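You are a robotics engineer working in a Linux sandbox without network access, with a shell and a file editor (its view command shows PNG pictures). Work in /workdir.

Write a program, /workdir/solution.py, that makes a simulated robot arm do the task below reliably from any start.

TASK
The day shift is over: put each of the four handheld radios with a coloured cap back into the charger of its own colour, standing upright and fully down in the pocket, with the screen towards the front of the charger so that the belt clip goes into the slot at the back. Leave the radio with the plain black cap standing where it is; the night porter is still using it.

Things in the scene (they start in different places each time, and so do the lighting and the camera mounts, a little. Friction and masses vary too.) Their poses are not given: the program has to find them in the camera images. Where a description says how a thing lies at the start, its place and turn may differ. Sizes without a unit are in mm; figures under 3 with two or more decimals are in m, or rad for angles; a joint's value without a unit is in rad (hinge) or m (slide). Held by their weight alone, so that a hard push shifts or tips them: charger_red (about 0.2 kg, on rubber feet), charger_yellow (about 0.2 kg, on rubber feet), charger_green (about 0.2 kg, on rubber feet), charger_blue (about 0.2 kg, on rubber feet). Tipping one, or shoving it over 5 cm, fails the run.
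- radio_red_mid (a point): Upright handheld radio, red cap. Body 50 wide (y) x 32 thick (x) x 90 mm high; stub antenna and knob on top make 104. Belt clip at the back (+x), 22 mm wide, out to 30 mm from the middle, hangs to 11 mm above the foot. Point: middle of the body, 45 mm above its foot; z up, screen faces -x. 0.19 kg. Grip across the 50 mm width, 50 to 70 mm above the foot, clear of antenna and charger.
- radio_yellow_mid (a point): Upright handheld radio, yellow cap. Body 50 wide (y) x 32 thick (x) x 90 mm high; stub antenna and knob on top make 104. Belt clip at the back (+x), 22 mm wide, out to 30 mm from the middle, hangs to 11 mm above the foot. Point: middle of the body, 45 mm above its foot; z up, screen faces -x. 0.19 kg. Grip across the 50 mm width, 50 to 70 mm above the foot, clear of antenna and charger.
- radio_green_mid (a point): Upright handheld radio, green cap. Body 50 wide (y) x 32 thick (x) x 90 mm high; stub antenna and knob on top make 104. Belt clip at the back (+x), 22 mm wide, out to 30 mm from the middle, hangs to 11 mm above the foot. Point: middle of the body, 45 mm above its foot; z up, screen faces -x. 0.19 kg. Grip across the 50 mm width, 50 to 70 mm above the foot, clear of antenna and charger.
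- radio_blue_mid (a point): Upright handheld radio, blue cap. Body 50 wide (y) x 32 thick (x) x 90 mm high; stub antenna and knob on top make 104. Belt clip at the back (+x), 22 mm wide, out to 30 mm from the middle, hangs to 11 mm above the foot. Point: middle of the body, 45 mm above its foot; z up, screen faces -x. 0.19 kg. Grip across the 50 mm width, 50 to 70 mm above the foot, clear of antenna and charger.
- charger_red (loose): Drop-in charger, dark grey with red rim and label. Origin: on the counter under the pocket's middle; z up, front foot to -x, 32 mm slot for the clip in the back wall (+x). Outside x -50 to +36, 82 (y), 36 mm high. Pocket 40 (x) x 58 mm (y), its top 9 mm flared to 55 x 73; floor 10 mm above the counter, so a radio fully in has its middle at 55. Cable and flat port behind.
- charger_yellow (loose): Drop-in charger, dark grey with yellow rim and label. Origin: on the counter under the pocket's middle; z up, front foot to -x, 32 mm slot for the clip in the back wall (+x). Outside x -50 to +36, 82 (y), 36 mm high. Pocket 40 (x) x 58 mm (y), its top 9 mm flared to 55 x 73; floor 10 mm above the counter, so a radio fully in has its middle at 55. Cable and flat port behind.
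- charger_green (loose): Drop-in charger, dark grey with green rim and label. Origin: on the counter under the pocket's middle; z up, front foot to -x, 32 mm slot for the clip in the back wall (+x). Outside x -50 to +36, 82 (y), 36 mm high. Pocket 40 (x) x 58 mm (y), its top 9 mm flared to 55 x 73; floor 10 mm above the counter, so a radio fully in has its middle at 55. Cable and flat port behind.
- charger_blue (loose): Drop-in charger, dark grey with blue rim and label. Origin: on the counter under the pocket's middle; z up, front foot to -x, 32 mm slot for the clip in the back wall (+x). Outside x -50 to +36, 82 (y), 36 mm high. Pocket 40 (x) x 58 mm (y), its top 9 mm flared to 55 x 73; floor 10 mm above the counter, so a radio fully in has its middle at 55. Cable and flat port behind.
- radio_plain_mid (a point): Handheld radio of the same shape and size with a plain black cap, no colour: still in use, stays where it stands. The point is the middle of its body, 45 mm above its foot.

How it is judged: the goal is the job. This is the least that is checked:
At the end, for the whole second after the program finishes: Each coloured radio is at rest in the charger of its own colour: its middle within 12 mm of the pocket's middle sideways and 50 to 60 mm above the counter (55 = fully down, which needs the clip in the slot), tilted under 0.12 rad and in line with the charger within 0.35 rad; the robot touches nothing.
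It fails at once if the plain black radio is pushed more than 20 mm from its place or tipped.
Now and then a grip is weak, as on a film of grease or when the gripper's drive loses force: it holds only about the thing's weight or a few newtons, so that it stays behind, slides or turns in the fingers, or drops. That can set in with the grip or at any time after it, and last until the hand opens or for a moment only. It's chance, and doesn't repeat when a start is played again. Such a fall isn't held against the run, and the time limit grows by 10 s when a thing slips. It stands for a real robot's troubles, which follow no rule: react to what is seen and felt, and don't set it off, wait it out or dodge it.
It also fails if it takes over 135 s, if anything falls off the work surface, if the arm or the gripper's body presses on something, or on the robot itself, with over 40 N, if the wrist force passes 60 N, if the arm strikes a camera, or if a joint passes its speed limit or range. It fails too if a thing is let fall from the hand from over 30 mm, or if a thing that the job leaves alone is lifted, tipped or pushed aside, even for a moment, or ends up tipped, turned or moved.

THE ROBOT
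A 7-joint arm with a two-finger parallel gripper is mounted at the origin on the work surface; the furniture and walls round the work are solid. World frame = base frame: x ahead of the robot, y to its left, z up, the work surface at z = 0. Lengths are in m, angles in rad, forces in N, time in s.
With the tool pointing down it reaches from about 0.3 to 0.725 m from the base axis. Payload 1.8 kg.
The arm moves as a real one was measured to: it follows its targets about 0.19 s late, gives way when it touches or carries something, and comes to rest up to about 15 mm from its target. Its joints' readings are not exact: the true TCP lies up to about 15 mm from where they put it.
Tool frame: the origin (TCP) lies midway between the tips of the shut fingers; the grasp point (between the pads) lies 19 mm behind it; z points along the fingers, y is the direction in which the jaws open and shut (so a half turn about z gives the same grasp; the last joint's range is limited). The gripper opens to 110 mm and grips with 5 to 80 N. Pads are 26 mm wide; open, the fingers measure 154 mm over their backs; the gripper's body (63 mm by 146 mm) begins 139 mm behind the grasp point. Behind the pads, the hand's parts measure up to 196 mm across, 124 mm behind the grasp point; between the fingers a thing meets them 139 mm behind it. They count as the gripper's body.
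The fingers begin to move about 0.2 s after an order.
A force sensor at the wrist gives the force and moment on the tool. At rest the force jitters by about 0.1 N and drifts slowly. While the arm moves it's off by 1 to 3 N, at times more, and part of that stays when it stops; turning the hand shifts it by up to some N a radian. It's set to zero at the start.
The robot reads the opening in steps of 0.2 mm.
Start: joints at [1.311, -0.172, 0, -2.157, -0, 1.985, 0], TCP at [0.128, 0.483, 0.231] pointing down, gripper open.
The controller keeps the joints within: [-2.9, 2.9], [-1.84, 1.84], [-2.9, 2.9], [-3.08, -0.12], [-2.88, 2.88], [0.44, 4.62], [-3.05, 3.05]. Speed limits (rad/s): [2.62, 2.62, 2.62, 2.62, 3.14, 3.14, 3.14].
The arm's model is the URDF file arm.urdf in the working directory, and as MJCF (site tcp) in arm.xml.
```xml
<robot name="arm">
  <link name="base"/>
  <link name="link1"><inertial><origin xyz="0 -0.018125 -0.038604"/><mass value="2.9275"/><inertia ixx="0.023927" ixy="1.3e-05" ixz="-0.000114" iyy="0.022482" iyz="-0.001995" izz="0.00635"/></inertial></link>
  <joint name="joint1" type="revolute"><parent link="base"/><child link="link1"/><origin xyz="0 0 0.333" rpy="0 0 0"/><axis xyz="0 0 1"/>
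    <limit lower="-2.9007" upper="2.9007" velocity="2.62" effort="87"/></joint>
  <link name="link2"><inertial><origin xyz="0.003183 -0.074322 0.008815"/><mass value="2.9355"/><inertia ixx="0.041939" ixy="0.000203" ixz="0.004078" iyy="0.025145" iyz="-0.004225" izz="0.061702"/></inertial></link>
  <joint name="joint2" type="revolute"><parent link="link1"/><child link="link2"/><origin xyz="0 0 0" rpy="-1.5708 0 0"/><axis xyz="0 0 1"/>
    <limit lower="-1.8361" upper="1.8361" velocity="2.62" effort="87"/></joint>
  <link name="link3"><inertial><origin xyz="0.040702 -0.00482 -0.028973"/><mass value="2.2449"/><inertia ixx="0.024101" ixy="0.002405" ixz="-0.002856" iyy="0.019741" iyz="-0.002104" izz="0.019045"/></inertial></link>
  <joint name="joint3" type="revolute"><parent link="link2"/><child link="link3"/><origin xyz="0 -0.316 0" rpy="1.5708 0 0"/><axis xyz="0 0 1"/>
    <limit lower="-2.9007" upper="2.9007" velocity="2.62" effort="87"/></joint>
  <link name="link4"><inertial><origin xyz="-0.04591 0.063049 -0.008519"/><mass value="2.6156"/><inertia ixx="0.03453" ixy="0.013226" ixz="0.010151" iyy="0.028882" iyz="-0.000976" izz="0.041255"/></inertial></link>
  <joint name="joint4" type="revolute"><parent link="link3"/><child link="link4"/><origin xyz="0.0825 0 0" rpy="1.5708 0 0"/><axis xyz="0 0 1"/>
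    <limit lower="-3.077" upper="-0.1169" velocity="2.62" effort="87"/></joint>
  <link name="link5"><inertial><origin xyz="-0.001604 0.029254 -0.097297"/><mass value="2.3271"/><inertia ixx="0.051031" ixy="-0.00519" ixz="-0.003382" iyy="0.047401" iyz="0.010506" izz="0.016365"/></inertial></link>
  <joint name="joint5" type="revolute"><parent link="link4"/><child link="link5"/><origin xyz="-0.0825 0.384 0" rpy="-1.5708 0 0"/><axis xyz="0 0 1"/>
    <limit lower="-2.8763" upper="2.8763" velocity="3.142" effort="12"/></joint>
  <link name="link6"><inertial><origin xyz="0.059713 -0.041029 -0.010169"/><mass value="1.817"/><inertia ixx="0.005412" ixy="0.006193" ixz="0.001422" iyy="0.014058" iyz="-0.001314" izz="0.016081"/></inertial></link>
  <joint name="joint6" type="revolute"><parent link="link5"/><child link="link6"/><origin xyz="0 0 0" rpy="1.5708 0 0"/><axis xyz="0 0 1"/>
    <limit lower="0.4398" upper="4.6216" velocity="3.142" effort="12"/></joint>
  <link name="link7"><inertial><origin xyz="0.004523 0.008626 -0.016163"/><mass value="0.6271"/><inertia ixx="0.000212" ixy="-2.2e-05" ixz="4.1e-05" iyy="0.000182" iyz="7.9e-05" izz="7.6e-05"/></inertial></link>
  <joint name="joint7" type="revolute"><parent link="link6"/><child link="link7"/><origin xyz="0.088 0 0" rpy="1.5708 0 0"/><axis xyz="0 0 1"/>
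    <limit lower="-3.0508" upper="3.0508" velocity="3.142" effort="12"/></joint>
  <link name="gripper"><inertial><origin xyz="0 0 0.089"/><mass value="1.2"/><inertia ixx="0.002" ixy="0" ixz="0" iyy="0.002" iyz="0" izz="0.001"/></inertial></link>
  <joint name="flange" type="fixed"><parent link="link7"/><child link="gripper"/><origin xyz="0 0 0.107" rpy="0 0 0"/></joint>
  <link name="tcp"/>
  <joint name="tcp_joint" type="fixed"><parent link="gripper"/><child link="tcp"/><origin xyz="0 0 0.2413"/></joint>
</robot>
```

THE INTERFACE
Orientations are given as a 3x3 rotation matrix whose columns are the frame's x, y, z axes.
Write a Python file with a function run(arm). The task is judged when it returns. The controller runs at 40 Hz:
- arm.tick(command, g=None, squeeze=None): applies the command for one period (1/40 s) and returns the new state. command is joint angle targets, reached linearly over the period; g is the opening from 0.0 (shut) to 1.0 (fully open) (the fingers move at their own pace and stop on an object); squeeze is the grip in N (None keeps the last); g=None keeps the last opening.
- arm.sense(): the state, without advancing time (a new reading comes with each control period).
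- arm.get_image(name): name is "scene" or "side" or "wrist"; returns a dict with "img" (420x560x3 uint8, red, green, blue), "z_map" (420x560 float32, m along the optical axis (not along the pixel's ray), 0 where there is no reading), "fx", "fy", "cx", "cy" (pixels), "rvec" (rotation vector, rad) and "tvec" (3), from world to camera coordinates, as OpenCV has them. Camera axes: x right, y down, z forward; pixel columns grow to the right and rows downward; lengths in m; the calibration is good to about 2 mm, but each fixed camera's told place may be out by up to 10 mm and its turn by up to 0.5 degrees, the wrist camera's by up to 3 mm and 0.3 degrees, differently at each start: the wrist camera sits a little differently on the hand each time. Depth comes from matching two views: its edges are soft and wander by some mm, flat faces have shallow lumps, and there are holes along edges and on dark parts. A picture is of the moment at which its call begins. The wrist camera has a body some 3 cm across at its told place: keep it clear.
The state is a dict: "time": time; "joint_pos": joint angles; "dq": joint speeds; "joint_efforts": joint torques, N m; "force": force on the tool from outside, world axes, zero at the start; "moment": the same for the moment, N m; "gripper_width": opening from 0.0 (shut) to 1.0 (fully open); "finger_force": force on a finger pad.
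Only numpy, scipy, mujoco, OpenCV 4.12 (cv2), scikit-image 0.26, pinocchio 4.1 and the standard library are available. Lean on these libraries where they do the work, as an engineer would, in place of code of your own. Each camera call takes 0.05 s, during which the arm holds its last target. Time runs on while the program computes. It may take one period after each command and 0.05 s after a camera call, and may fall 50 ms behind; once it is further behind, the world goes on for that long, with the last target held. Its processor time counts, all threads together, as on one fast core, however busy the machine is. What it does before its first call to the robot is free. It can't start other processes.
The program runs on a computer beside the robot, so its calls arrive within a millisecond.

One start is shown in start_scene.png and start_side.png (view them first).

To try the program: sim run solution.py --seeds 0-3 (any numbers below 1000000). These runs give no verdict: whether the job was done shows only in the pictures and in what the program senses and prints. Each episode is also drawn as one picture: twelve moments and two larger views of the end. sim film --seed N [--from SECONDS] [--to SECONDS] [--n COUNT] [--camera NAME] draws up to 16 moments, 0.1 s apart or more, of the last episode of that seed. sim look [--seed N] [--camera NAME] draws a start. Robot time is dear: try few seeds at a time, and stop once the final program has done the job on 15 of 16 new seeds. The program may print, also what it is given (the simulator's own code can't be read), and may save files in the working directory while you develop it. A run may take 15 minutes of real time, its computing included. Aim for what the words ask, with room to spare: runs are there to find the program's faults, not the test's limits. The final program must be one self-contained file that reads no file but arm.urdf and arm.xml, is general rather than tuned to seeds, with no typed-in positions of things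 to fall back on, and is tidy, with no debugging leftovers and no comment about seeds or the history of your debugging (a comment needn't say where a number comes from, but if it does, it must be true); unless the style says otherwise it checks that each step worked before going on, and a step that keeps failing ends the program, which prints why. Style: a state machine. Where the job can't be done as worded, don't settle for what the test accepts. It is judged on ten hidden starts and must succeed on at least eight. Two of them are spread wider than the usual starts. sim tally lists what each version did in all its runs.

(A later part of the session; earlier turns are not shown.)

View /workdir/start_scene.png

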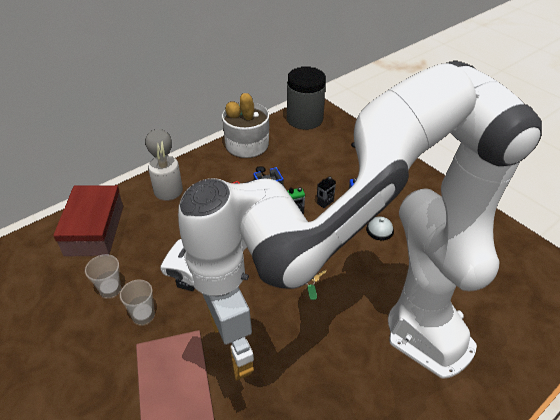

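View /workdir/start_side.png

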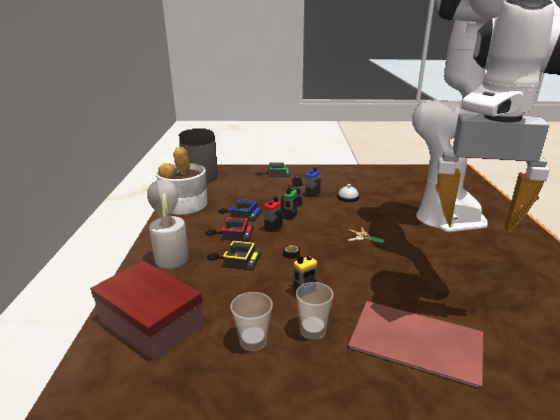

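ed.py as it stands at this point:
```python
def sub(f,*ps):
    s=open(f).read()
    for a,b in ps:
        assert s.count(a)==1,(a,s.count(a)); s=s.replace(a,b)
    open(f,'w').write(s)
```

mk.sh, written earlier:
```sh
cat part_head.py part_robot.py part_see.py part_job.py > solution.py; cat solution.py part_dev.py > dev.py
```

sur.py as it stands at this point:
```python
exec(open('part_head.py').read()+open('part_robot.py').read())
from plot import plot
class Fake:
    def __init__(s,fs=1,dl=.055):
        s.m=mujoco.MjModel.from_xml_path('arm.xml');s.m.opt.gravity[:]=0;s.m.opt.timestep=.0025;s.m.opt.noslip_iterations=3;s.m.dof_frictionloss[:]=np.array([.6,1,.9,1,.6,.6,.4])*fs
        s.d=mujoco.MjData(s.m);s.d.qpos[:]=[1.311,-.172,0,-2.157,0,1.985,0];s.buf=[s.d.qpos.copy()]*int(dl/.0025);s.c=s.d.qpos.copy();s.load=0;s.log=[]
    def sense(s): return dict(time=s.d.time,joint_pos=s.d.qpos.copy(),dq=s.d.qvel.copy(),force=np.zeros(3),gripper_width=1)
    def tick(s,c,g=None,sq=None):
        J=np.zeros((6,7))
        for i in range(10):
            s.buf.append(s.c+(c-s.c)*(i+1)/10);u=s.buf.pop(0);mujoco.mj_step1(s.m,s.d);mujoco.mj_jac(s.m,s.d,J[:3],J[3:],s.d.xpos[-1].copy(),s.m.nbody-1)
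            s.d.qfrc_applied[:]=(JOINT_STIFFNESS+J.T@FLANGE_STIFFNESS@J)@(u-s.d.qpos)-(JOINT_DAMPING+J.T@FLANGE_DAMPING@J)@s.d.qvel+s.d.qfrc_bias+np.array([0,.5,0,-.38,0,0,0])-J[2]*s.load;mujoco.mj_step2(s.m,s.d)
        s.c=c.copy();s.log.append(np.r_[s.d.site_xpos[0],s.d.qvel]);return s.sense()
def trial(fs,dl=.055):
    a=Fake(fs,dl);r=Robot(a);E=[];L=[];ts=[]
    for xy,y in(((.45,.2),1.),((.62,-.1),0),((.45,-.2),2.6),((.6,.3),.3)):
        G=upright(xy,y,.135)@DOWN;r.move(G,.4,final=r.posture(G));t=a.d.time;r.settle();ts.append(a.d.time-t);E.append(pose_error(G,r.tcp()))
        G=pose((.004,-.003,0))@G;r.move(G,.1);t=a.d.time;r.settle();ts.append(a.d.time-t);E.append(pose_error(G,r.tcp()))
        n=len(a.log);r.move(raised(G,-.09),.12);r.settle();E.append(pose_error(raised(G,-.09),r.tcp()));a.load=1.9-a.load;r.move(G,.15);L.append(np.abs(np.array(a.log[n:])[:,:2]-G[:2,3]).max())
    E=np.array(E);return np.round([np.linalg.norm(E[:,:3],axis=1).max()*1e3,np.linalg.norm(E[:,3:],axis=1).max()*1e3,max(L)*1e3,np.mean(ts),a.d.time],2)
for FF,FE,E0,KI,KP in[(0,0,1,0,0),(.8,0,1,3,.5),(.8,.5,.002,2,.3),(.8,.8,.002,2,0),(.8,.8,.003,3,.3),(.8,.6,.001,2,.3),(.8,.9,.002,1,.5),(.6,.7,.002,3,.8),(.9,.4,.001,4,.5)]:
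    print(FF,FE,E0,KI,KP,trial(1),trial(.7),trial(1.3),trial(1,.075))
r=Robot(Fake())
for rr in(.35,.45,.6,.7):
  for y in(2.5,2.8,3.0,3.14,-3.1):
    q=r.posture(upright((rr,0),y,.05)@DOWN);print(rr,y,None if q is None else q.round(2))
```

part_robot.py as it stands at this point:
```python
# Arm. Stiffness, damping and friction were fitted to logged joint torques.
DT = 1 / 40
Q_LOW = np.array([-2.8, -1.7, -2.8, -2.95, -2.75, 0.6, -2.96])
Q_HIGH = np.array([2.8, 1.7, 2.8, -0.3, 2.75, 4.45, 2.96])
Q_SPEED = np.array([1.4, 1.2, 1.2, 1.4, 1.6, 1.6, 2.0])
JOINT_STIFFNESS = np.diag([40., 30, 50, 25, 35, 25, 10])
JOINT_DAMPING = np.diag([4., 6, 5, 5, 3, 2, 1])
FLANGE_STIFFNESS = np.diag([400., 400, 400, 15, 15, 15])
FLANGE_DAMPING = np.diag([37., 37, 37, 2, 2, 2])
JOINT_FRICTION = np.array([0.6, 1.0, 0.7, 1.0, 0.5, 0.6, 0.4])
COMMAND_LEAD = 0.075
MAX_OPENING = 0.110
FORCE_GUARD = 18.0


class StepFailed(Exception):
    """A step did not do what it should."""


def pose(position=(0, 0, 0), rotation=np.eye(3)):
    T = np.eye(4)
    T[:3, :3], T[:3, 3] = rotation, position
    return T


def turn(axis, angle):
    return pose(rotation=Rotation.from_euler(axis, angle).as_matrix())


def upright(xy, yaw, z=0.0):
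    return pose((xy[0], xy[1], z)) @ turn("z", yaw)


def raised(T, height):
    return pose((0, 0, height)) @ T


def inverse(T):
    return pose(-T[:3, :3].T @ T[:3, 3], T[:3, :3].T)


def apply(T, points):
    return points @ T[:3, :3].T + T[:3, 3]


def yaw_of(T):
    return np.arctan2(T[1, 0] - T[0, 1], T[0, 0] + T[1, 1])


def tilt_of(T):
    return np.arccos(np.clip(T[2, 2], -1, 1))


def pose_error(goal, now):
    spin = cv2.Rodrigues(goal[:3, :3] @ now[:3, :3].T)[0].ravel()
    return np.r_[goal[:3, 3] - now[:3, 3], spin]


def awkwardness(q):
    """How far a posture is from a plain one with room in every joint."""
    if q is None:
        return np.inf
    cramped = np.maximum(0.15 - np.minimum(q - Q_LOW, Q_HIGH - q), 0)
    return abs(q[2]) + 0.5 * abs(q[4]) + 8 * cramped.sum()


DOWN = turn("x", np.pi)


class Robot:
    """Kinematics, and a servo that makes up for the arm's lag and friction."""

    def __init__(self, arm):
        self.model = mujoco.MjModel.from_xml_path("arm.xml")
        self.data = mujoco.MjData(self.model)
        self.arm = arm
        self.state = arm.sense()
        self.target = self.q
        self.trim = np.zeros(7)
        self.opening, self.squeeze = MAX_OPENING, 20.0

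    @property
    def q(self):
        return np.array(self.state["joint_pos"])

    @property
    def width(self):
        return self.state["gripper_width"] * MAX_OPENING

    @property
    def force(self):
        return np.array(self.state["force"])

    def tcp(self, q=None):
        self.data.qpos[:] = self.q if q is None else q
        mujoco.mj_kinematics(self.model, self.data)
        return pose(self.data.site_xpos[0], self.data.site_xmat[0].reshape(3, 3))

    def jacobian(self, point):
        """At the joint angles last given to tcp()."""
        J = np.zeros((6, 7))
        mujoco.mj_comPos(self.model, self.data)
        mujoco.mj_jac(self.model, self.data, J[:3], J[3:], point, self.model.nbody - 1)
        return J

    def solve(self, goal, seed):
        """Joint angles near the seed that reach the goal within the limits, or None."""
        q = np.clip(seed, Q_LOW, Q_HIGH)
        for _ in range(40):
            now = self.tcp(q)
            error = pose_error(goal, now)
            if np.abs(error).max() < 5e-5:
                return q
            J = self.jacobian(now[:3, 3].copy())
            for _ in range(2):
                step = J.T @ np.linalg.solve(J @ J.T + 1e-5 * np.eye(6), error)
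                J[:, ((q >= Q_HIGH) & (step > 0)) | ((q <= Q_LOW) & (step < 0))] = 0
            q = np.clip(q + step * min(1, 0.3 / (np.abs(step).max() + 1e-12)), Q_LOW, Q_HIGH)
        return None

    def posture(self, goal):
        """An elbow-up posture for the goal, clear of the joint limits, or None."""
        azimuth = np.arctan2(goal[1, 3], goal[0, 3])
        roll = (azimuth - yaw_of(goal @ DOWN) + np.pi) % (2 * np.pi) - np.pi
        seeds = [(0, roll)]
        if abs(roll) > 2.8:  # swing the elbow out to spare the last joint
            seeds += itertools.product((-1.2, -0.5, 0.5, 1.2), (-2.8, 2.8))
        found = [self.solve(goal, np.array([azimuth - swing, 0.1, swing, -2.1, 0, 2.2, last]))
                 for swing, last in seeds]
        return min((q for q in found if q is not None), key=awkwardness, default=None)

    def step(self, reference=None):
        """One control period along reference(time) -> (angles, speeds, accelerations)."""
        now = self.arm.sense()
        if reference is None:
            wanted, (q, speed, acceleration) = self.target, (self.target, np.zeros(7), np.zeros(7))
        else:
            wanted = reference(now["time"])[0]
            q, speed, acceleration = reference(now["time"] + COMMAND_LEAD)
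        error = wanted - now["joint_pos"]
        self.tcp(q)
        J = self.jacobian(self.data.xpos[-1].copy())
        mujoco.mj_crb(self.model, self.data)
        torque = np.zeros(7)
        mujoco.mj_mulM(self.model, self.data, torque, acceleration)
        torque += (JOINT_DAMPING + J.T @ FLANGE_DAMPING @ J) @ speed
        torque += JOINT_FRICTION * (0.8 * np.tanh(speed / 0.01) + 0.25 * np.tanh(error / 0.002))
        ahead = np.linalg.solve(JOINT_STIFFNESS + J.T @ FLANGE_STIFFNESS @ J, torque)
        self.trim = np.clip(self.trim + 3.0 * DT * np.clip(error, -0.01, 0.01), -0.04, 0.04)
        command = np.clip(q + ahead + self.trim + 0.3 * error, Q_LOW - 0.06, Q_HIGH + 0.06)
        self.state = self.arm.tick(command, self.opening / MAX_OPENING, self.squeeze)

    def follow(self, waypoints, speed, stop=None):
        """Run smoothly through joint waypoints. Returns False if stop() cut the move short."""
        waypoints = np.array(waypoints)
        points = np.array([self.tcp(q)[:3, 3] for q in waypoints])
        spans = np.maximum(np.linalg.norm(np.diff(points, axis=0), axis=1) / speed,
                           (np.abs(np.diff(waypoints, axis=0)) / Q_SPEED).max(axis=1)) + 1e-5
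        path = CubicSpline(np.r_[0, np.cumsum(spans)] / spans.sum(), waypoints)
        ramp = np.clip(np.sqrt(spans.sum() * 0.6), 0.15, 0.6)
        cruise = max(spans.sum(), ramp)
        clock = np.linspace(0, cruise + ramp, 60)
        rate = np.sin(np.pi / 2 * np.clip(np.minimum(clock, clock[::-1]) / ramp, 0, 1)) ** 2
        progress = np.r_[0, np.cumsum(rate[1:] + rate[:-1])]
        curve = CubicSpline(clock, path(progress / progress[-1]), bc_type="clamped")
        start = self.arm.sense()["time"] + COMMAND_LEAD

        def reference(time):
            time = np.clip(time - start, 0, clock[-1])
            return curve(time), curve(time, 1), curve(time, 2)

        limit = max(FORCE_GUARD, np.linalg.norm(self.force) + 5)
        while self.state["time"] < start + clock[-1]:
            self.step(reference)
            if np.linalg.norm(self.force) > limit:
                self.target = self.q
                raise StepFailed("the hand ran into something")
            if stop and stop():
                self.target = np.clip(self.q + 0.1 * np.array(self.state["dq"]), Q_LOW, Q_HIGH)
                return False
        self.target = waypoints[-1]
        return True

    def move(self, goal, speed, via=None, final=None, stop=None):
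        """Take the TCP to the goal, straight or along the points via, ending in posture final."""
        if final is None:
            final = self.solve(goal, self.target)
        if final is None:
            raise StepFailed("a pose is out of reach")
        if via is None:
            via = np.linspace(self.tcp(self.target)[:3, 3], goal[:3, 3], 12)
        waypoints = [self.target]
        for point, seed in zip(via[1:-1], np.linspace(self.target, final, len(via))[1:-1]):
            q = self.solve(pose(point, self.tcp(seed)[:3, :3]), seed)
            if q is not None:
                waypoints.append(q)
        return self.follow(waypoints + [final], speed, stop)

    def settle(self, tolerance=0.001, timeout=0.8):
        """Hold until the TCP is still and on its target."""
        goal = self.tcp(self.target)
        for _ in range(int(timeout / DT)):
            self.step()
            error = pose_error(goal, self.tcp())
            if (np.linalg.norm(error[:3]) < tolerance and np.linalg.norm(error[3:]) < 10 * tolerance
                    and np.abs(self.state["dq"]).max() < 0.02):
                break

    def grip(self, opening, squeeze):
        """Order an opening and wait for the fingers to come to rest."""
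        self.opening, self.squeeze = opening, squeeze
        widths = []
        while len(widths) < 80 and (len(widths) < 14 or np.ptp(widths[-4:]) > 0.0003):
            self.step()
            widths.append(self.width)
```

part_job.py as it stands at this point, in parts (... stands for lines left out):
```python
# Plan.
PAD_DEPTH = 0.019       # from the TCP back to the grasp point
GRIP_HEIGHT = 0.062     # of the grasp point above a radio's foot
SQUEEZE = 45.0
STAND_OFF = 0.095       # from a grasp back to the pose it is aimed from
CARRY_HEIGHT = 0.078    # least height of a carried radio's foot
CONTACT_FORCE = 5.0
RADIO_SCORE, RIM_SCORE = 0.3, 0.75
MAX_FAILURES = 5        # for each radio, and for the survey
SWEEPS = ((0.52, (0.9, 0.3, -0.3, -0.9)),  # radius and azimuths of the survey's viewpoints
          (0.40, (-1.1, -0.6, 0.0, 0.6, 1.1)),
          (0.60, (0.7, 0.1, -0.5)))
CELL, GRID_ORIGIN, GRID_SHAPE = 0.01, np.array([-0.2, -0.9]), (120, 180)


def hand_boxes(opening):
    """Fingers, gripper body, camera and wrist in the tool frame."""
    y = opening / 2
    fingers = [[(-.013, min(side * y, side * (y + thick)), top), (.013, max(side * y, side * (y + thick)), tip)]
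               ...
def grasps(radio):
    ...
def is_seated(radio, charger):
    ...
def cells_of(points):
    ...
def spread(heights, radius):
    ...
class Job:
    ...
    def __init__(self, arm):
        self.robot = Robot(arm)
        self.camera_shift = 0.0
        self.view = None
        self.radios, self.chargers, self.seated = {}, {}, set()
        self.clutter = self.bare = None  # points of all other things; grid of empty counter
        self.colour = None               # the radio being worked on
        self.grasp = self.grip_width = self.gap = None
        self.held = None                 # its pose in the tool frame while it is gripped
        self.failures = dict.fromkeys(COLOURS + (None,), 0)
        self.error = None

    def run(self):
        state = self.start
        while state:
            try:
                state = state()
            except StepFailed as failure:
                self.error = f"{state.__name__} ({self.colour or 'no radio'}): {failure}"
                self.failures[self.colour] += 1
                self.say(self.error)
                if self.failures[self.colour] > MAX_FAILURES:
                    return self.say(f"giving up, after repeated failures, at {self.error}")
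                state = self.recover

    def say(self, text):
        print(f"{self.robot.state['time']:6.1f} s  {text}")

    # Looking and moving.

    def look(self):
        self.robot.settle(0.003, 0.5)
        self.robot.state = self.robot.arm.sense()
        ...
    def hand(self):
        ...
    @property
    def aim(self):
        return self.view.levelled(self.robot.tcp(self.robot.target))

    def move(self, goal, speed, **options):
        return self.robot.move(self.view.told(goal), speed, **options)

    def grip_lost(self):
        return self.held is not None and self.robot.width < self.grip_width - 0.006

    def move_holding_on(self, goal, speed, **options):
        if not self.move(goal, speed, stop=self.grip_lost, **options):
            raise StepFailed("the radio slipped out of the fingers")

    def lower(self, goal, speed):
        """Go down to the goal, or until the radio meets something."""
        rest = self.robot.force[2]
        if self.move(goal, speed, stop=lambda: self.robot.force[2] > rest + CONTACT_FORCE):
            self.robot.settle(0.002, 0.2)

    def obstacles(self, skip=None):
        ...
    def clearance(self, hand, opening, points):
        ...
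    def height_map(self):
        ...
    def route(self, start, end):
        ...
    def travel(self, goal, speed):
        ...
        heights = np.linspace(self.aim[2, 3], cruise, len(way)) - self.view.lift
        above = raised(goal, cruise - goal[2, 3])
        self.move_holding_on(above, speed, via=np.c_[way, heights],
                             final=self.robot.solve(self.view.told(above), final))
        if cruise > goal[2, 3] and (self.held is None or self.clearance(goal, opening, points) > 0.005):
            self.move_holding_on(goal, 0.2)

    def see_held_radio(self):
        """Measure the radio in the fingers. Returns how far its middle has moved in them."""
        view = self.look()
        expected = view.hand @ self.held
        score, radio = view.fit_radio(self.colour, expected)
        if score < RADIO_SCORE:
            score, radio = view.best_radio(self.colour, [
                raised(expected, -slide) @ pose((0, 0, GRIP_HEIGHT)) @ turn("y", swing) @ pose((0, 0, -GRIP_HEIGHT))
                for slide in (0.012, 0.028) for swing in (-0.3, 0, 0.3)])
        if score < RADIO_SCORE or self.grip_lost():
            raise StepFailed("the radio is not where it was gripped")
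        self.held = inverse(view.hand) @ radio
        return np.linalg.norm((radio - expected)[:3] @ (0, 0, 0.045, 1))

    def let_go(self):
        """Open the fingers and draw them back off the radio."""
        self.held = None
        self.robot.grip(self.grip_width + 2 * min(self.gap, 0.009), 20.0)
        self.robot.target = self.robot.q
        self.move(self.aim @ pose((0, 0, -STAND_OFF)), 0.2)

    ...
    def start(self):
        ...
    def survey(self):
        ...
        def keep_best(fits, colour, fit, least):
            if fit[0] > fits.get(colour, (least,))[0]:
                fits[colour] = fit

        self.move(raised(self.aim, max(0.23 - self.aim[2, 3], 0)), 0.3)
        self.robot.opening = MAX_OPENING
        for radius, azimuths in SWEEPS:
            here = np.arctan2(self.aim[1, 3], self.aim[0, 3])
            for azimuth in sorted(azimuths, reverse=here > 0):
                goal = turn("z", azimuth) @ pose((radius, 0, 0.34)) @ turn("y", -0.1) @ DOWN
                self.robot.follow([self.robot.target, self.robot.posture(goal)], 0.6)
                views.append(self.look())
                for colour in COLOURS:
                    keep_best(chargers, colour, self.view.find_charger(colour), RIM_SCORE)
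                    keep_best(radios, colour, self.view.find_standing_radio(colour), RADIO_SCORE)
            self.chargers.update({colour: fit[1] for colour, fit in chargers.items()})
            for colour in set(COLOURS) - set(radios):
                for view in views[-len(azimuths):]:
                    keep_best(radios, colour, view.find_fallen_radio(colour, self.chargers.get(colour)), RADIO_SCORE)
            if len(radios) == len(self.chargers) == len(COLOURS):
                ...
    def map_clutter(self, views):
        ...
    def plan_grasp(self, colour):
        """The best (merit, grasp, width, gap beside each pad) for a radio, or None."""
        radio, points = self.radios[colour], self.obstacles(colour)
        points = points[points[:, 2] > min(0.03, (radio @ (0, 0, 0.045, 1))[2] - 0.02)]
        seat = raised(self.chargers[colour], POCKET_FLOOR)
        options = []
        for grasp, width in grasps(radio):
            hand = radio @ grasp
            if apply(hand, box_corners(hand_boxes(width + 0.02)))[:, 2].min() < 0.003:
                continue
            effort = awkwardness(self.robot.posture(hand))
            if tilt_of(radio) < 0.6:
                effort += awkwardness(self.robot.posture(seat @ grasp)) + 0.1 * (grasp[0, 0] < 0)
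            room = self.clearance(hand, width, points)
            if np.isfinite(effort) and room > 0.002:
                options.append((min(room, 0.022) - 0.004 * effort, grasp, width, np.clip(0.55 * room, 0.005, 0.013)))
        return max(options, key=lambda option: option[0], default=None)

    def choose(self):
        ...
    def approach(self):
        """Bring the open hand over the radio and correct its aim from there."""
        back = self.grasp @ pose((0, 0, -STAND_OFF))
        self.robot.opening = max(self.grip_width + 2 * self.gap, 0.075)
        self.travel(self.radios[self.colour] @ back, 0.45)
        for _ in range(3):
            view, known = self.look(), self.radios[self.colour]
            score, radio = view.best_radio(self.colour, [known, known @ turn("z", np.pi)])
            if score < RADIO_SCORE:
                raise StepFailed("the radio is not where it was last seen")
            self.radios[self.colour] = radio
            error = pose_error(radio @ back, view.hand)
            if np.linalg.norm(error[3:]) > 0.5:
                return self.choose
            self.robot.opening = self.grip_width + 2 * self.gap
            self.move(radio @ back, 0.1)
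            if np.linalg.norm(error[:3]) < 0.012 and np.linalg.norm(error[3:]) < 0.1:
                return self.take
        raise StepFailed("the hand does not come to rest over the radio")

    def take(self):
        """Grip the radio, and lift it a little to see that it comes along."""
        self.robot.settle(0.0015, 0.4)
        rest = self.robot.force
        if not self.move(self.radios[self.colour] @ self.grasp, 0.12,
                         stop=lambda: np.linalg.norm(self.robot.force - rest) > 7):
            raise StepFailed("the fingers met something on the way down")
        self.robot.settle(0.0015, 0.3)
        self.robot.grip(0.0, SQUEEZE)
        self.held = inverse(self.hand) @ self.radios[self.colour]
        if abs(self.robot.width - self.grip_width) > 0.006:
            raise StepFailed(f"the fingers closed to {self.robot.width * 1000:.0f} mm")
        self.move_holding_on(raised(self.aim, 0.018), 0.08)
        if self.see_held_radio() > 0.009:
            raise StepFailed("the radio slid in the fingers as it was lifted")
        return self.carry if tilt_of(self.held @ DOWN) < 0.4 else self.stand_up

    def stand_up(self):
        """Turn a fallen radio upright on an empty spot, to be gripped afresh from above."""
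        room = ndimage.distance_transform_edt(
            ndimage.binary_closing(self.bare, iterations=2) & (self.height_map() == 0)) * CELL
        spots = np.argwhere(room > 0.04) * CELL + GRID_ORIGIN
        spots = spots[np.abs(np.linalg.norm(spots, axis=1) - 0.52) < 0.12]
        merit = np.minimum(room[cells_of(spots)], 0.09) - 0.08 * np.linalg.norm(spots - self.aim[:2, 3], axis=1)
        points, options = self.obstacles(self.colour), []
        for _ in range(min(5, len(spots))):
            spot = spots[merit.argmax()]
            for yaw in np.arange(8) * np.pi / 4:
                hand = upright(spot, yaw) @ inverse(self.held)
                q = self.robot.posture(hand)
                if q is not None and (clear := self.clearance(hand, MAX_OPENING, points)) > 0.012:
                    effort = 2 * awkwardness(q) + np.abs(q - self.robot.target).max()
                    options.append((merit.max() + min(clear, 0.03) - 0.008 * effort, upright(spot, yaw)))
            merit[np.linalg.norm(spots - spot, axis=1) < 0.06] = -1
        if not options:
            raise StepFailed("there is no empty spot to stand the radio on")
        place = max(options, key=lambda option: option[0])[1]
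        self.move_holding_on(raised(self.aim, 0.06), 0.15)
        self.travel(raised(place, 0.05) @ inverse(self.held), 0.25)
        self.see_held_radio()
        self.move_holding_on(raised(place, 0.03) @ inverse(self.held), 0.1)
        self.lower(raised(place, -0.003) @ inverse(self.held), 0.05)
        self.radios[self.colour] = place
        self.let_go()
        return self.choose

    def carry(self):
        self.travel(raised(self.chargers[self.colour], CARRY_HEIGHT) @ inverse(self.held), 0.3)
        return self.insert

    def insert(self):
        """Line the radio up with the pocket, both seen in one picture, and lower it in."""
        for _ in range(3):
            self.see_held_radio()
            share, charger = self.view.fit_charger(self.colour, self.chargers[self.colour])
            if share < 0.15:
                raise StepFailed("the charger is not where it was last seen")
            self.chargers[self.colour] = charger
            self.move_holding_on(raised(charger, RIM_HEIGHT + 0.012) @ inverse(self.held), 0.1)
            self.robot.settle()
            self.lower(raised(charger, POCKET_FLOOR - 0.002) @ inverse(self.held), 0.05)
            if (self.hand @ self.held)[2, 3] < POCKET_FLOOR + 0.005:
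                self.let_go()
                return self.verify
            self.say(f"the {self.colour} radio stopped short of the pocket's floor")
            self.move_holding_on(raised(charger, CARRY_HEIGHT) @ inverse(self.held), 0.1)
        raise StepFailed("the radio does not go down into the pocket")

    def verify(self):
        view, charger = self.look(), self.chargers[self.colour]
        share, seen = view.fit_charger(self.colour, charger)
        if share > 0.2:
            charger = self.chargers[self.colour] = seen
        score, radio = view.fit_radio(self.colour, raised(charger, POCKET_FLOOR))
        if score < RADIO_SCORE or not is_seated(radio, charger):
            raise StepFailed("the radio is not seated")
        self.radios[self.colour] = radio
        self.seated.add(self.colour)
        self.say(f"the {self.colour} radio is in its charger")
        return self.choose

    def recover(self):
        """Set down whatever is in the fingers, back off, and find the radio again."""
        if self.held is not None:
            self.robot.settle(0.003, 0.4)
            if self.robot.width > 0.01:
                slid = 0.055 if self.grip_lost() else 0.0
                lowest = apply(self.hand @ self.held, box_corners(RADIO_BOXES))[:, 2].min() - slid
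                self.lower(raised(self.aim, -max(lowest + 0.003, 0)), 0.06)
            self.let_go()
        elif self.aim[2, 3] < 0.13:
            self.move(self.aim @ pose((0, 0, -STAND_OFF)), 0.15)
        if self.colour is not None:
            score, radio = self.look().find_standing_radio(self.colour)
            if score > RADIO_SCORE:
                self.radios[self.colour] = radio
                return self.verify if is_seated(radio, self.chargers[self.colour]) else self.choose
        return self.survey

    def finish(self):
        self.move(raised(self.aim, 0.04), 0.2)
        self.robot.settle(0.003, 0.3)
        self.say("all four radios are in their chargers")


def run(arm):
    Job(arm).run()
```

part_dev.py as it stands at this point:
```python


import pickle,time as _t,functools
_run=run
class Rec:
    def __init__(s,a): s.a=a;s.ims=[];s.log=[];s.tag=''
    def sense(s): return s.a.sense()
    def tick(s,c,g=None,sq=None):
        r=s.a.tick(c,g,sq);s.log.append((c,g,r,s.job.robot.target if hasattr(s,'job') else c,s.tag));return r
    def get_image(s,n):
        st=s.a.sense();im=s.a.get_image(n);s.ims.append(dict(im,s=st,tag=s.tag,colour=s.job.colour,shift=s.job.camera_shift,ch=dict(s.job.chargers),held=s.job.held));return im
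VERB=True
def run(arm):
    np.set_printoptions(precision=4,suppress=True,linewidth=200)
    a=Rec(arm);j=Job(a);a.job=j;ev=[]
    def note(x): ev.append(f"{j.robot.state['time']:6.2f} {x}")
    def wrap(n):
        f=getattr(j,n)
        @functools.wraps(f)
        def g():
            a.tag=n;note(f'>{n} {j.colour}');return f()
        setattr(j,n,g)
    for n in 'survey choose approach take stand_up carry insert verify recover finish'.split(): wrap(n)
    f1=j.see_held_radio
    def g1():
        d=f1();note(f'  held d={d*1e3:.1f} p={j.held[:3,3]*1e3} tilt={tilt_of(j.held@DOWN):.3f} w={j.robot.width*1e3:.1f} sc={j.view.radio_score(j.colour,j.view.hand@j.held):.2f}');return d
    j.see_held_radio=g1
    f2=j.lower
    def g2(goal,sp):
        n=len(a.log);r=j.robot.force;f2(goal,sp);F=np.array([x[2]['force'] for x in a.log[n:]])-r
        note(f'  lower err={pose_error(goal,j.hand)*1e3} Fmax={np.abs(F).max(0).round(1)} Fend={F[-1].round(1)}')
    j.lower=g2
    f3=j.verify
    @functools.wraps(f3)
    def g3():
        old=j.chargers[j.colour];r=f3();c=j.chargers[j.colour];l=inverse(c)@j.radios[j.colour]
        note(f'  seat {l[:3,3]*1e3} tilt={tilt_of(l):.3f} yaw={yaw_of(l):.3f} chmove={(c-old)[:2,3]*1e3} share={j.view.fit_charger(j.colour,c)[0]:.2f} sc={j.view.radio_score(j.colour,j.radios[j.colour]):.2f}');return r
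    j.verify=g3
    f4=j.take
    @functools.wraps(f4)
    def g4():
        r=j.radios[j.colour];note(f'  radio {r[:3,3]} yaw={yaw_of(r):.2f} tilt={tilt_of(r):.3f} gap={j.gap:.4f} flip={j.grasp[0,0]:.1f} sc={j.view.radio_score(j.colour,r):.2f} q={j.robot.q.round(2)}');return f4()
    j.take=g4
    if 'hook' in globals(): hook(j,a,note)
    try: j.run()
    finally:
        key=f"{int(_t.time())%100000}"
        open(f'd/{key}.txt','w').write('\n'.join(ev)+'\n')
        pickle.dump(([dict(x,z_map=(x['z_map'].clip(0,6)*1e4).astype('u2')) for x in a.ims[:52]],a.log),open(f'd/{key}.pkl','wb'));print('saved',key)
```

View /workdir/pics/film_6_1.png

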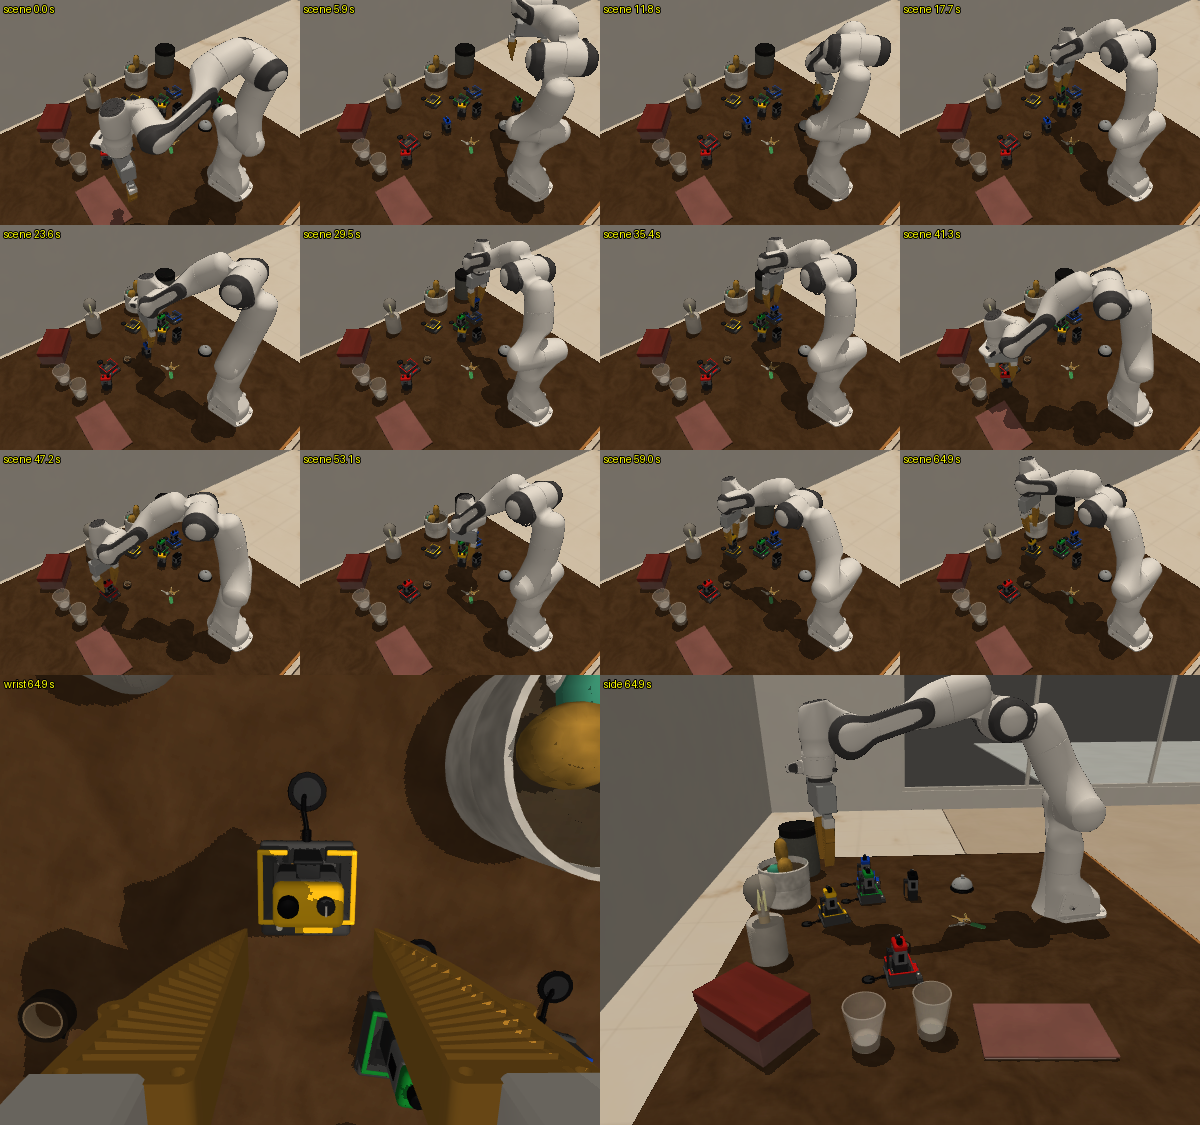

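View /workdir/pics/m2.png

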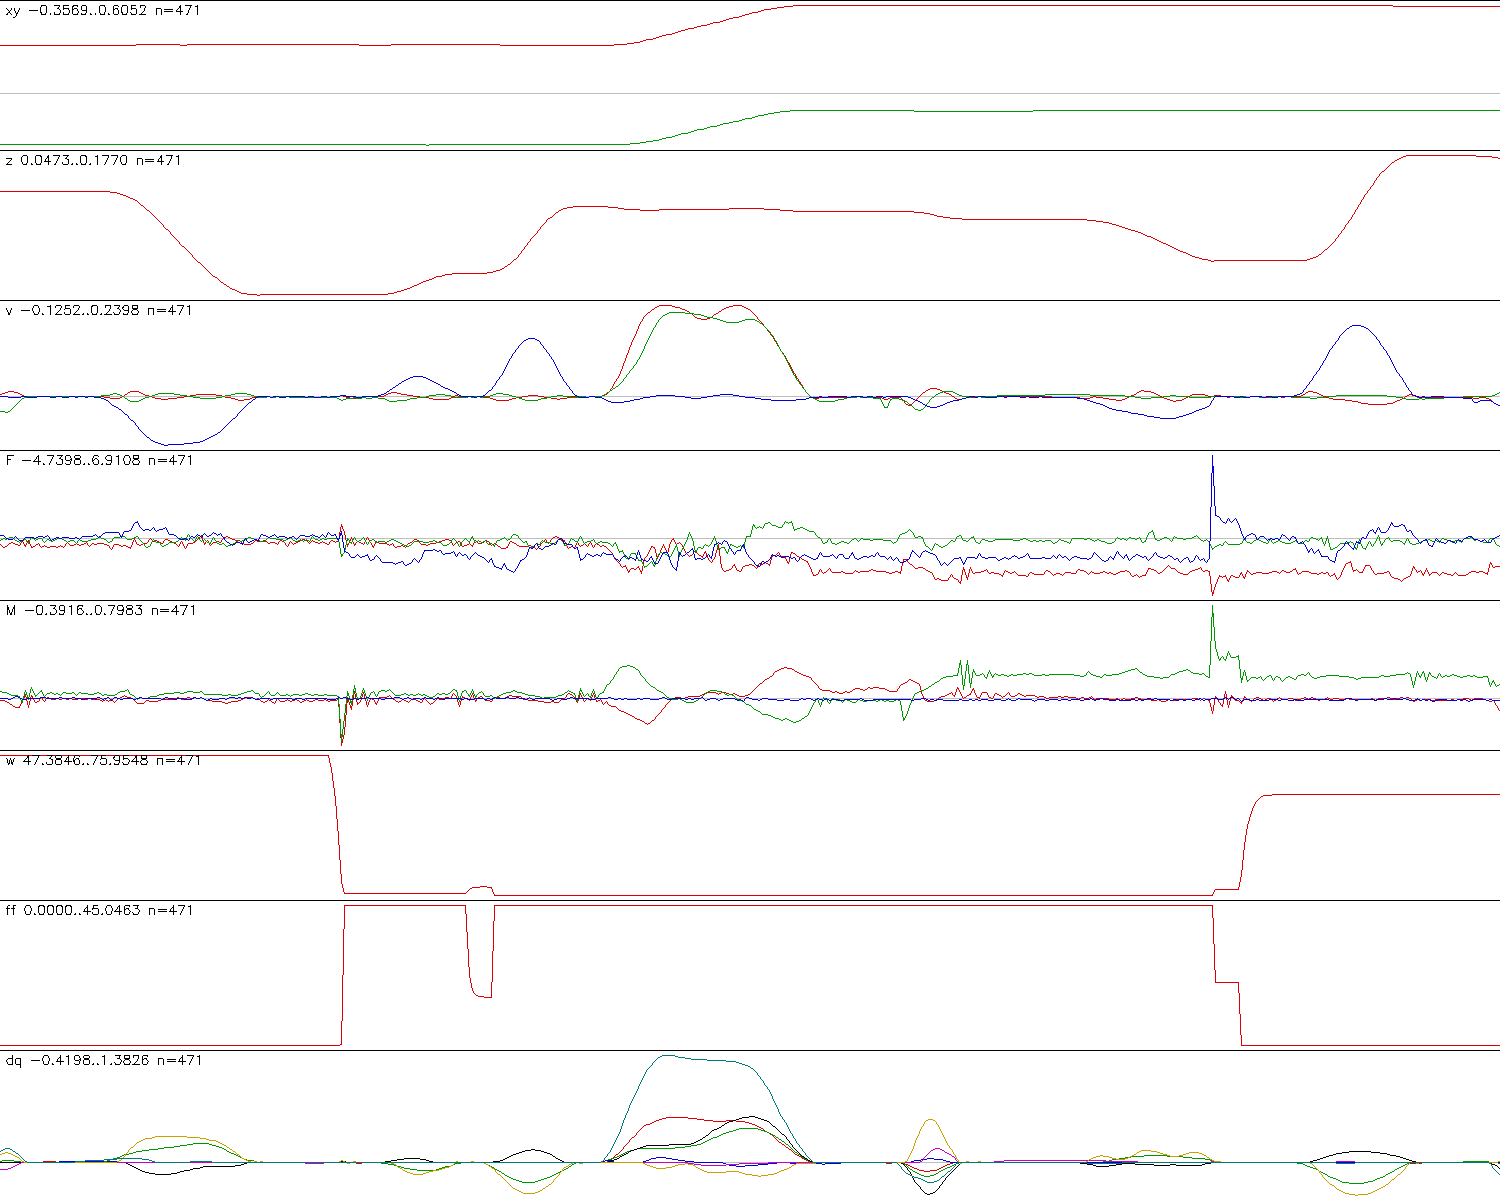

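```bash
cd /workdir; python3 - <<'E'
from ed import sub
sub('part_robot.py',
('''

def pose(position''','''

class Slipped(StepFailed):
    """The grip on the radio gave way."""


def pose(position'''),
('''    def tcp(self''','''    @property
    def pad_force(self):
        return self.state["finger_force"]

    def tcp(self'''))
s=open('part_job.py').read()
def between(a,b,new):
    global s
    i=s.index(a);j=s.index(b,i);s=s[:i]+new+s[j:]
between("    def run(self):","    def say(",'''    def run(self):
        state = self.start
        while state:
            try:
                state = state()
            except StepFailed as failure:
                self.failure = failure
                self.failures[self.colour] += 1
                reason = f"{state.__name__} ({self.colour or 'all radios'}): {failure}"
                if self.failures[self.colour] > (RADIO_RETRIES if self.colour else SURVEY_RETRIES):
                    self.say(f"giving up after repeated failures; the last was in {reason}")
                    return
                self.say(reason)
                state = self.recover

''')
between("    def grip_lost","    def lower(",'''    def on_body(self):
        """Whether the fingers are as far apart as the radio's body would hold them."""
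        return abs(self.robot.width - self.grip_width) < 0.006

    def firm(self):
        return self.on_body() and self.robot.pad_force > 0.6 * SQUEEZE

    def move_holding_on(self, goal, speed, **options):
        """A move that stops at once if the fingers close in or their force sags."""
        width, force = self.robot.width, self.robot.pad_force

        def giving_way():
            return self.held is not None and (self.robot.width < width - 0.004
                                              or self.robot.pad_force < 0.6 * force)

        if not self.move(goal, speed, stop=giving_way, **options):
            raise Slipped("the grip gave way")

''')
between("    def see_held_radio","    def let_go",'''    def find_held_radio(self):
        """Measure the radio in the fingers. Returns how far its middle has moved in them, or None."""
        view = self.look()
        expected = view.hand @ self.held
        score, radio = view.fit_radio(self.colour, expected)
        if score < GOOD_SCORE:
            pads = pose((0, 0, -PAD_DEPTH))
            guesses = [raised(view.hand, -slide) @ pads @ turn("y", swing) @ inverse(pads) @ self.held
                       for slide in (0.01, 0.028, 0.046) for swing in (-0.35, 0, 0.35)]
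            score, radio = view.best_radio(self.colour, [radio] + guesses)
        if score < RADIO_SCORE:
            return None
        self.held = inverse(view.hand) @ radio
        return np.linalg.norm((radio - expected)[:3] @ (0, 0, 0.045, 1))

    def check_held_radio(self, most=np.inf):
        moved = self.find_held_radio()
        if moved is None or not self.on_body():
            raise Slipped("the radio is not where it was gripped")
        if moved > most:
            raise Slipped(f"the radio slid {moved * 1000:.0f} mm in the fingers")

    def air_below(self):
        """Height of the held radio's lowest corner."""
        return apply(self.hand @ self.held, box_corners(RADIO_BOXES))[:, 2].min()

    def onward(self):
        """The state that takes the held radio further."""
        return self.carry if tilt_of(self.held @ DOWN) < 0.4 else self.stand_up

''')
between("        self.robot.grip(0.0, SQUEEZE)","    def stand_up",'''        self.robot.grip(0.0, SQUEEZE)
        self.held = inverse(self.hand) @ self.radios[self.colour]
        if not self.firm():
            raise Slipped(f"poor grip: {self.robot.width * 1000:.0f} mm, {self.robot.pad_force:.0f} N")
        self.move_holding_on(raised(self.aim, 0.018), 0.08)
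        self.check_held_radio(most=0.009)
        return self.onward()

''')
s=s.replace('"""Turn a fallen radio upright on an empty spot, to be gripped afresh from above."""','"""Stand the held radio on an empty spot, to be gripped afresh from above."""')
s=s.replace("self.move_holding_on(raised(self.aim, 0.06), 0.15)","self.move_holding_on(raised(self.aim, max(0.06 - self.air_below(), 0)), 0.15)")
s=s.replace("        self.see_held_radio()\n        self.move_holding_on(raised(place","        self.find_held_radio()\n        self.move_holding_on(raised(place")
between("    def insert","    def verify",'''    def insert(self):
        """Line the radio up with the pocket, both seen in one picture, and lower it in."""
        for _ in range(2):
            self.check_held_radio()
            share, charger = self.view.fit_charger(self.colour, self.chargers[self.colour])
            if share < 0.15:
                raise StepFailed("the charger is not where it was last seen")
            self.chargers[self.colour] = charger
            self.move_holding_on(raised(charger, RIM_HEIGHT + 0.012) @ inverse(self.held), 0.1)
            self.robot.settle()
            self.lower(raised(charger, POCKET_FLOOR - 0.002) @ inverse(self.held), 0.05)
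            if self.air_below() > POCKET_FLOOR + 0.004:
                self.check_held_radio()
            if self.air_below() < POCKET_FLOOR + 0.004:
                self.let_go()
                return self.verify
            self.say(f"the {self.colour} radio stopped short of the pocket's floor")
            self.move_holding_on(raised(charger, CARRY_HEIGHT) @ inverse(self.held), 0.1)
        raise StepFailed("the radio does not go down into the pocket")

''')
between("    def recover","    def finish",'''    def recover(self):
        """After a failure: carry on if the radio is still well held, else set it down and back off."""
        if self.held is None:
            if self.aim[2, 3] < 0.13:
                self.move(self.aim @ pose((0, 0, -STAND_OFF)), 0.15)
            return self.relocate
        self.robot.settle(0.003, 0.3)
        moved = self.find_held_radio() if self.robot.width > 0.01 else None
        if self.robot.width > 0.01:
            air = self.air_below()
            if moved is not None and air > RIM_HEIGHT + 0.004:
                if self.firm() and isinstance(self.failure, Slipped):
                    return self.onward()
                below = self.clearance(raised(self.hand, -air), self.robot.width, self.obstacles(self.colour))
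                over_pocket = np.linalg.norm((self.hand @ self.held - self.chargers[self.colour])[:2, 3]) < 0.04
                if self.on_body() and over_pocket and isinstance(self.failure, Slipped):
                    return self.insert
                if below < 0.005:
                    return self.stand_up
            self.lower(raised(self.aim, -max(air + 0.002, 0)), 0.07)
        self.let_go()
        return self.relocate

    def relocate(self):
        """Look for the radio under the hand; if it is not standing there, survey afresh."""
        if self.colour is not None:
            score, radio = self.look().find_standing_radio(self.colour)
            if score > RADIO_SCORE:
                self.radios[self.colour] = radio
                if is_seated(radio, self.chargers[self.colour]):
                    return self.verify
                if isinstance(self.failure, Slipped):
                    return self.choose
        return self.survey

''')
open('part_job.py','w').write(s)
sub('part_job.py',
("RADIO_SCORE, RIM_SCORE = 0.3, 0.75\nMAX_FAILURES = 5        # for each radio, and for the survey\n","RADIO_SCORE, GOOD_SCORE, RIM_SCORE = 0.3, 0.48, 0.75\nRADIO_RETRIES, SURVEY_RETRIES = 5, 1\n"),
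("        self.error = None","        self.failure = None"),
("            if len(radios) == len(self.chargers) == len(COLOURS):","            for colour in self.seated:\n                radios.setdefault(colour, (RADIO_SCORE, self.radios[colour]))\n            if len(radios) == len(self.chargers) == len(COLOURS):"),
('''            effort = awkwardness(self.robot.posture(hand))
''','''            start = hand @ pose((0, 0, -STAND_OFF))
            effort = max(awkwardness(self.robot.posture(hand)), awkwardness(self.robot.posture(start)))
'''),
('''            room = self.clearance(hand, width, points)
            if np.isfinite(effort) and room > 0.002:''','''            room = min(self.clearance(hand, width, points), self.clearance(start, width, points))
            if np.isfinite(effort) and room > -MAP_BLUR:'''),
("CELL, GRID_ORIGIN","MAP_BLUR = 0.005        # by which things mapped from several views seem larger than they are\nCELL, GRID_ORIGIN"),
('''            self.radios[self.colour] = radio
            error =''','''            self.radios[self.colour] = radio
            if is_seated(radio, self.chargers[self.colour]):
                return self.verify
            error ='''))
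sub('part_dev.py',("f1=j.see_held_radio","f1=j.find_held_radio"),("j.see_held_radio=g1","j.find_held_radio=g1"),("d={d*1e3:.1f}","d={(-1 if d is None else d)*1e3:.1f}"),("recover finish","recover relocate finish"))
E
cat > part_hook.py <<'E'

def hook(j,a,note):
    """Test rig: lay the first two radios down, then let the program recover."""
    import functools
    carry=j.carry;rng=np.random.default_rng(int(abs(j.robot.q[0])*1e7));kinds=list(rng.permutation([0,1,2,3])[:2])
    @functools.wraps(carry)
    def lay():
        if not kinds or j.failures[j.colour]: return carry()
        k=kinds.pop();tip=[turn('y',.8),turn('y',-.8),turn('x',.8),turn('x',-.8)][k]
        room=ndimage.distance_transform_edt(ndimage.binary_closing(j.bare,iterations=2)&(j.height_map()==0))*CELL
        spots=np.argwhere(room>.075)*CELL+GRID_ORIGIN;spots=spots[(abs(np.linalg.norm(spots,axis=1)-.52)<.12)&(spots[:,0]>.33)&(abs(spots[:,1])<.4)];pts=j.obstacles(j.colour)
        for _ in range(500):
            T=upright(spots[rng.integers(len(spots))],rng.uniform(-3.14,3.14))@tip@pose((0,0,-.035))
            T=raised(T,.002-apply(T,box_corners(RADIO_BOXES))[:,2].min());H=T@inverse(j.held)
            if awkwardness(j.robot.posture(H))<1 and j.clearance(H,.11,pts)>.02 and apply(H,box_corners(hand_boxes(.06)))[:,2].min()>0:break
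        note(f'LAY {k} at {T[:3,3]}')
        j.move(raised(j.aim,.06),.2);j.travel(raised(H,.04),.4);j.look();j.lower(H,.08);j.held=None
        j.robot.opening=.11 if k<2 else .06;[j.robot.step() for _ in range(12)];j.move(j.aim@pose((0,0,-.1)),.2);j.move(raised(j.aim,.06),.2)
        raise Slipped('test rig laid the radio down')
    j.carry=lay
E
echo 'cat dev.py part_hook.py > devlay.py' >> mk.sh; sh mk.sh; mkdir -p old; mv d/*.txt old; sim run devlay.py --seeds 5-6; tail -n 100 d/*.txt | grep -v '>take\|>verify\|>insert'
```

```text
seed 5: ran (40.91 s, 1.33 s of it while the program computed)
  peaks (forces smoothed over 0.04 s; joint_speed as a share of its limit): {'wrist_N': 9.1, 'joint_speed': 0.65}
  printed:
      19.9 s  carry (red): test rig laid the radio down
      39.6 s  carry (blue): a pose is out of reach
      39.6 s  recover (blue): a pose is out of reach
      39.6 s  recover (blue): a pose is out of reach
      39.6 s  recover (blue): a pose is out of reach
      39.6 s  recover (blue): a pose is out of reach
      39.6 s  giving up after repeated failures; the last was in recover (blue): a pose is out of reach
    saved 14962
seed 6: ran (89.46 s, 2.38 s of it while the program computed)
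  peaks (forces smoothed over 0.04 s; joint_speed as a share of its limit): {'wrist_N': 7.35, 'joint_speed': 0.65}
  printed:
      32.6 s  carry (red): test rig laid the radio down
      77.0 s  the red radio is in its charger
      88.1 s  carry (yellow): a pose is out of reach
      88.1 s  recover (yellow): a pose is out of reach
      88.1 s  recover (yellow): a pose is out of reach
      88.1 s  recover (yellow): a pose is out of reach
      88.1 s  recover (yellow): a pose is out of reach
      88.1 s  giving up after repeated failures; the last was in recover (yellow): a pose is out of reach
    saved 14998
seed 5 drawn, picture: /workdir/pics/film_8_5.png
seed 6 drawn, picture: /workdir/pics/film_8_6.png
2 run
==> d/14962.txt <==
  0.03 >survey None
  6.47 >choose None
  6.47 >approach red
  9.22   radio [ 0.4468 -0.3883 -0.0001] yaw=1.12 tilt=0.009 gap=0.0130 flip=1.0 sc=0.64 q=[-0.71  0.14  0.   -2.02 -0.02  2.19 -1.82]
 12.37   held d=1.8 p=[ 0.731  -2.2402 42.3489] tilt=0.012 w=47.9 sc=0.59
 12.37 LAY 0 at [0.3693 0.1558 0.0159]
 17.47   lower err=[ 0.3458  0.2962  1.2933  0.9387 -1.5908  0.0194] Fmax=[0.9 0.7 1.1] Fend=[-0.3 -0.3 -0.1]
 19.87 >recover red
 19.87 >relocate red
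 20.24 >survey red
 27.71 >choose None
 27.71 >approach blue
 31.18   radio [ 0.5222 -0.1568  0.    ] yaw=0.58 tilt=0.016 gap=0.0130 flip=1.0 sc=0.59 q=[-0.3   0.04  0.01 -2.15 -0.01  2.21 -0.87]
 34.33   held d=2.0 p=[ 2.1002 -0.351  42.7794] tilt=0.007 w=47.9 sc=0.62
 34.33 LAY 2 at [ 0.3803 -0.3449  0.0199]
 39.31   lower err=[-0.6026 -2.5021  1.1565 -6.3292  1.8542  2.0643] Fmax=[0.8 1.3 0.8] Fend=[0.3 0.1 0. ]
 39.61 >recover blue
 39.61 >recover blue
 39.61 >recover blue
 39.61 >recover blue
 39.61 >recover blue

==> d/14998.txt <==
  0.03 >survey None
 18.72 >choose None
 18.72 >approach red
 21.61   radio [ 0.438  -0.2319 -0.0005] yaw=-3.07 tilt=0.007 gap=0.0130 flip=1.0 sc=0.63 q=[-0.49 -0.14  0.01 -2.36  0.01  2.25  2.6 ]
 25.01   held d=1.7 p=[-2.3081 -0.7458 42.3261] tilt=0.003 w=47.7 sc=0.62
 25.01 LAY 3 at [0.5159 0.3206 0.0199]
 30.21   lower err=[ 2.1749  0.4484  0.7492  1.5625 -3.813   0.7393] Fmax=[0.6 0.6 1.1] Fend=[-0.1  0.2  0.4]
 32.61 >recover red
 32.61 >relocate red
 32.98 >survey red
 47.41 >choose None
 47.41 >approach red
 50.17   radio [0.5018 0.3328 0.0243] yaw=0.61 tilt=1.565 gap=0.0130 flip=0.0 sc=0.47 q=[ 0.97  0.43  0.04 -1.74 -0.54  1.92 -0.91]
 53.35   held d=1.2 p=[-50.7657  -7.5843  23.1229] tilt=1.048 w=43.6 sc=0.55
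 53.35 >stand_up red
 57.59   held d=1.6 p=[-50.8381  -9.5381  22.9999] tilt=1.049 w=43.6 sc=0.55
 59.64   lower err=[-0.0092  0.1603 -2.3056  1.0445 -1.0106  1.2294] Fmax=[0.7 1.3 5.5] Fend=[-0.5 -1.3  5.5]
 61.29 >choose red
 61.29 >approach red
 65.02   radio [ 0.4841  0.387  -0.0004] yaw=0.79 tilt=0.001 gap=0.0130 flip=1.0 sc=0.68 q=[ 0.68  0.23  0.   -1.89 -0.03  2.14 -0.09]
 68.17   held d=1.6 p=[ 1.1039 -0.994  42.4563] tilt=0.005 w=48.1 sc=0.64
 68.17 >carry red
 71.64   held d=0.6 p=[ 1.5324 -1.9026 42.7176] tilt=0.010 w=48.3 sc=0.60
 74.94   lower err=[-0.9131  0.1455 -1.6    -0.4051  2.0466 -0.7982] Fmax=[0.7 0.8 3.5] Fend=[ 0.2 -0.3  1.4]
 76.97   seat [-0.2388 -0.236   9.8754] tilt=0.010 yaw=0.014 chmove=[-0.272   0.0902] share=0.75 sc=0.66
 76.97 >choose red
 76.97 >approach yellow
 79.02   radio [ 0.5513  0.0349 -0.0004] yaw=1.03 tilt=0.011 gap=0.0130 flip=1.0 sc=0.63 q=[ 0.07  0.03 -0.   -2.15 -0.02  2.21 -0.95]
 82.42   held d=2.4 p=[ 1.2297 -1.7574 42.3551] tilt=0.013 w=47.7 sc=0.63
 82.42 LAY 2 at [ 0.3656 -0.3641  0.0199]
 87.79   lower err=[ 0.2742 -0.8833  1.6211 -2.2999 -0.2793  1.4348] Fmax=[0.7 0.9 2.6] Fend=[0.3 0.  1.8]
 88.09 >recover yellow
 88.09 >recover yellow
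 88.09 >recover yellow
 88.09 >recover yellow
 88.09 >recover yellow
```

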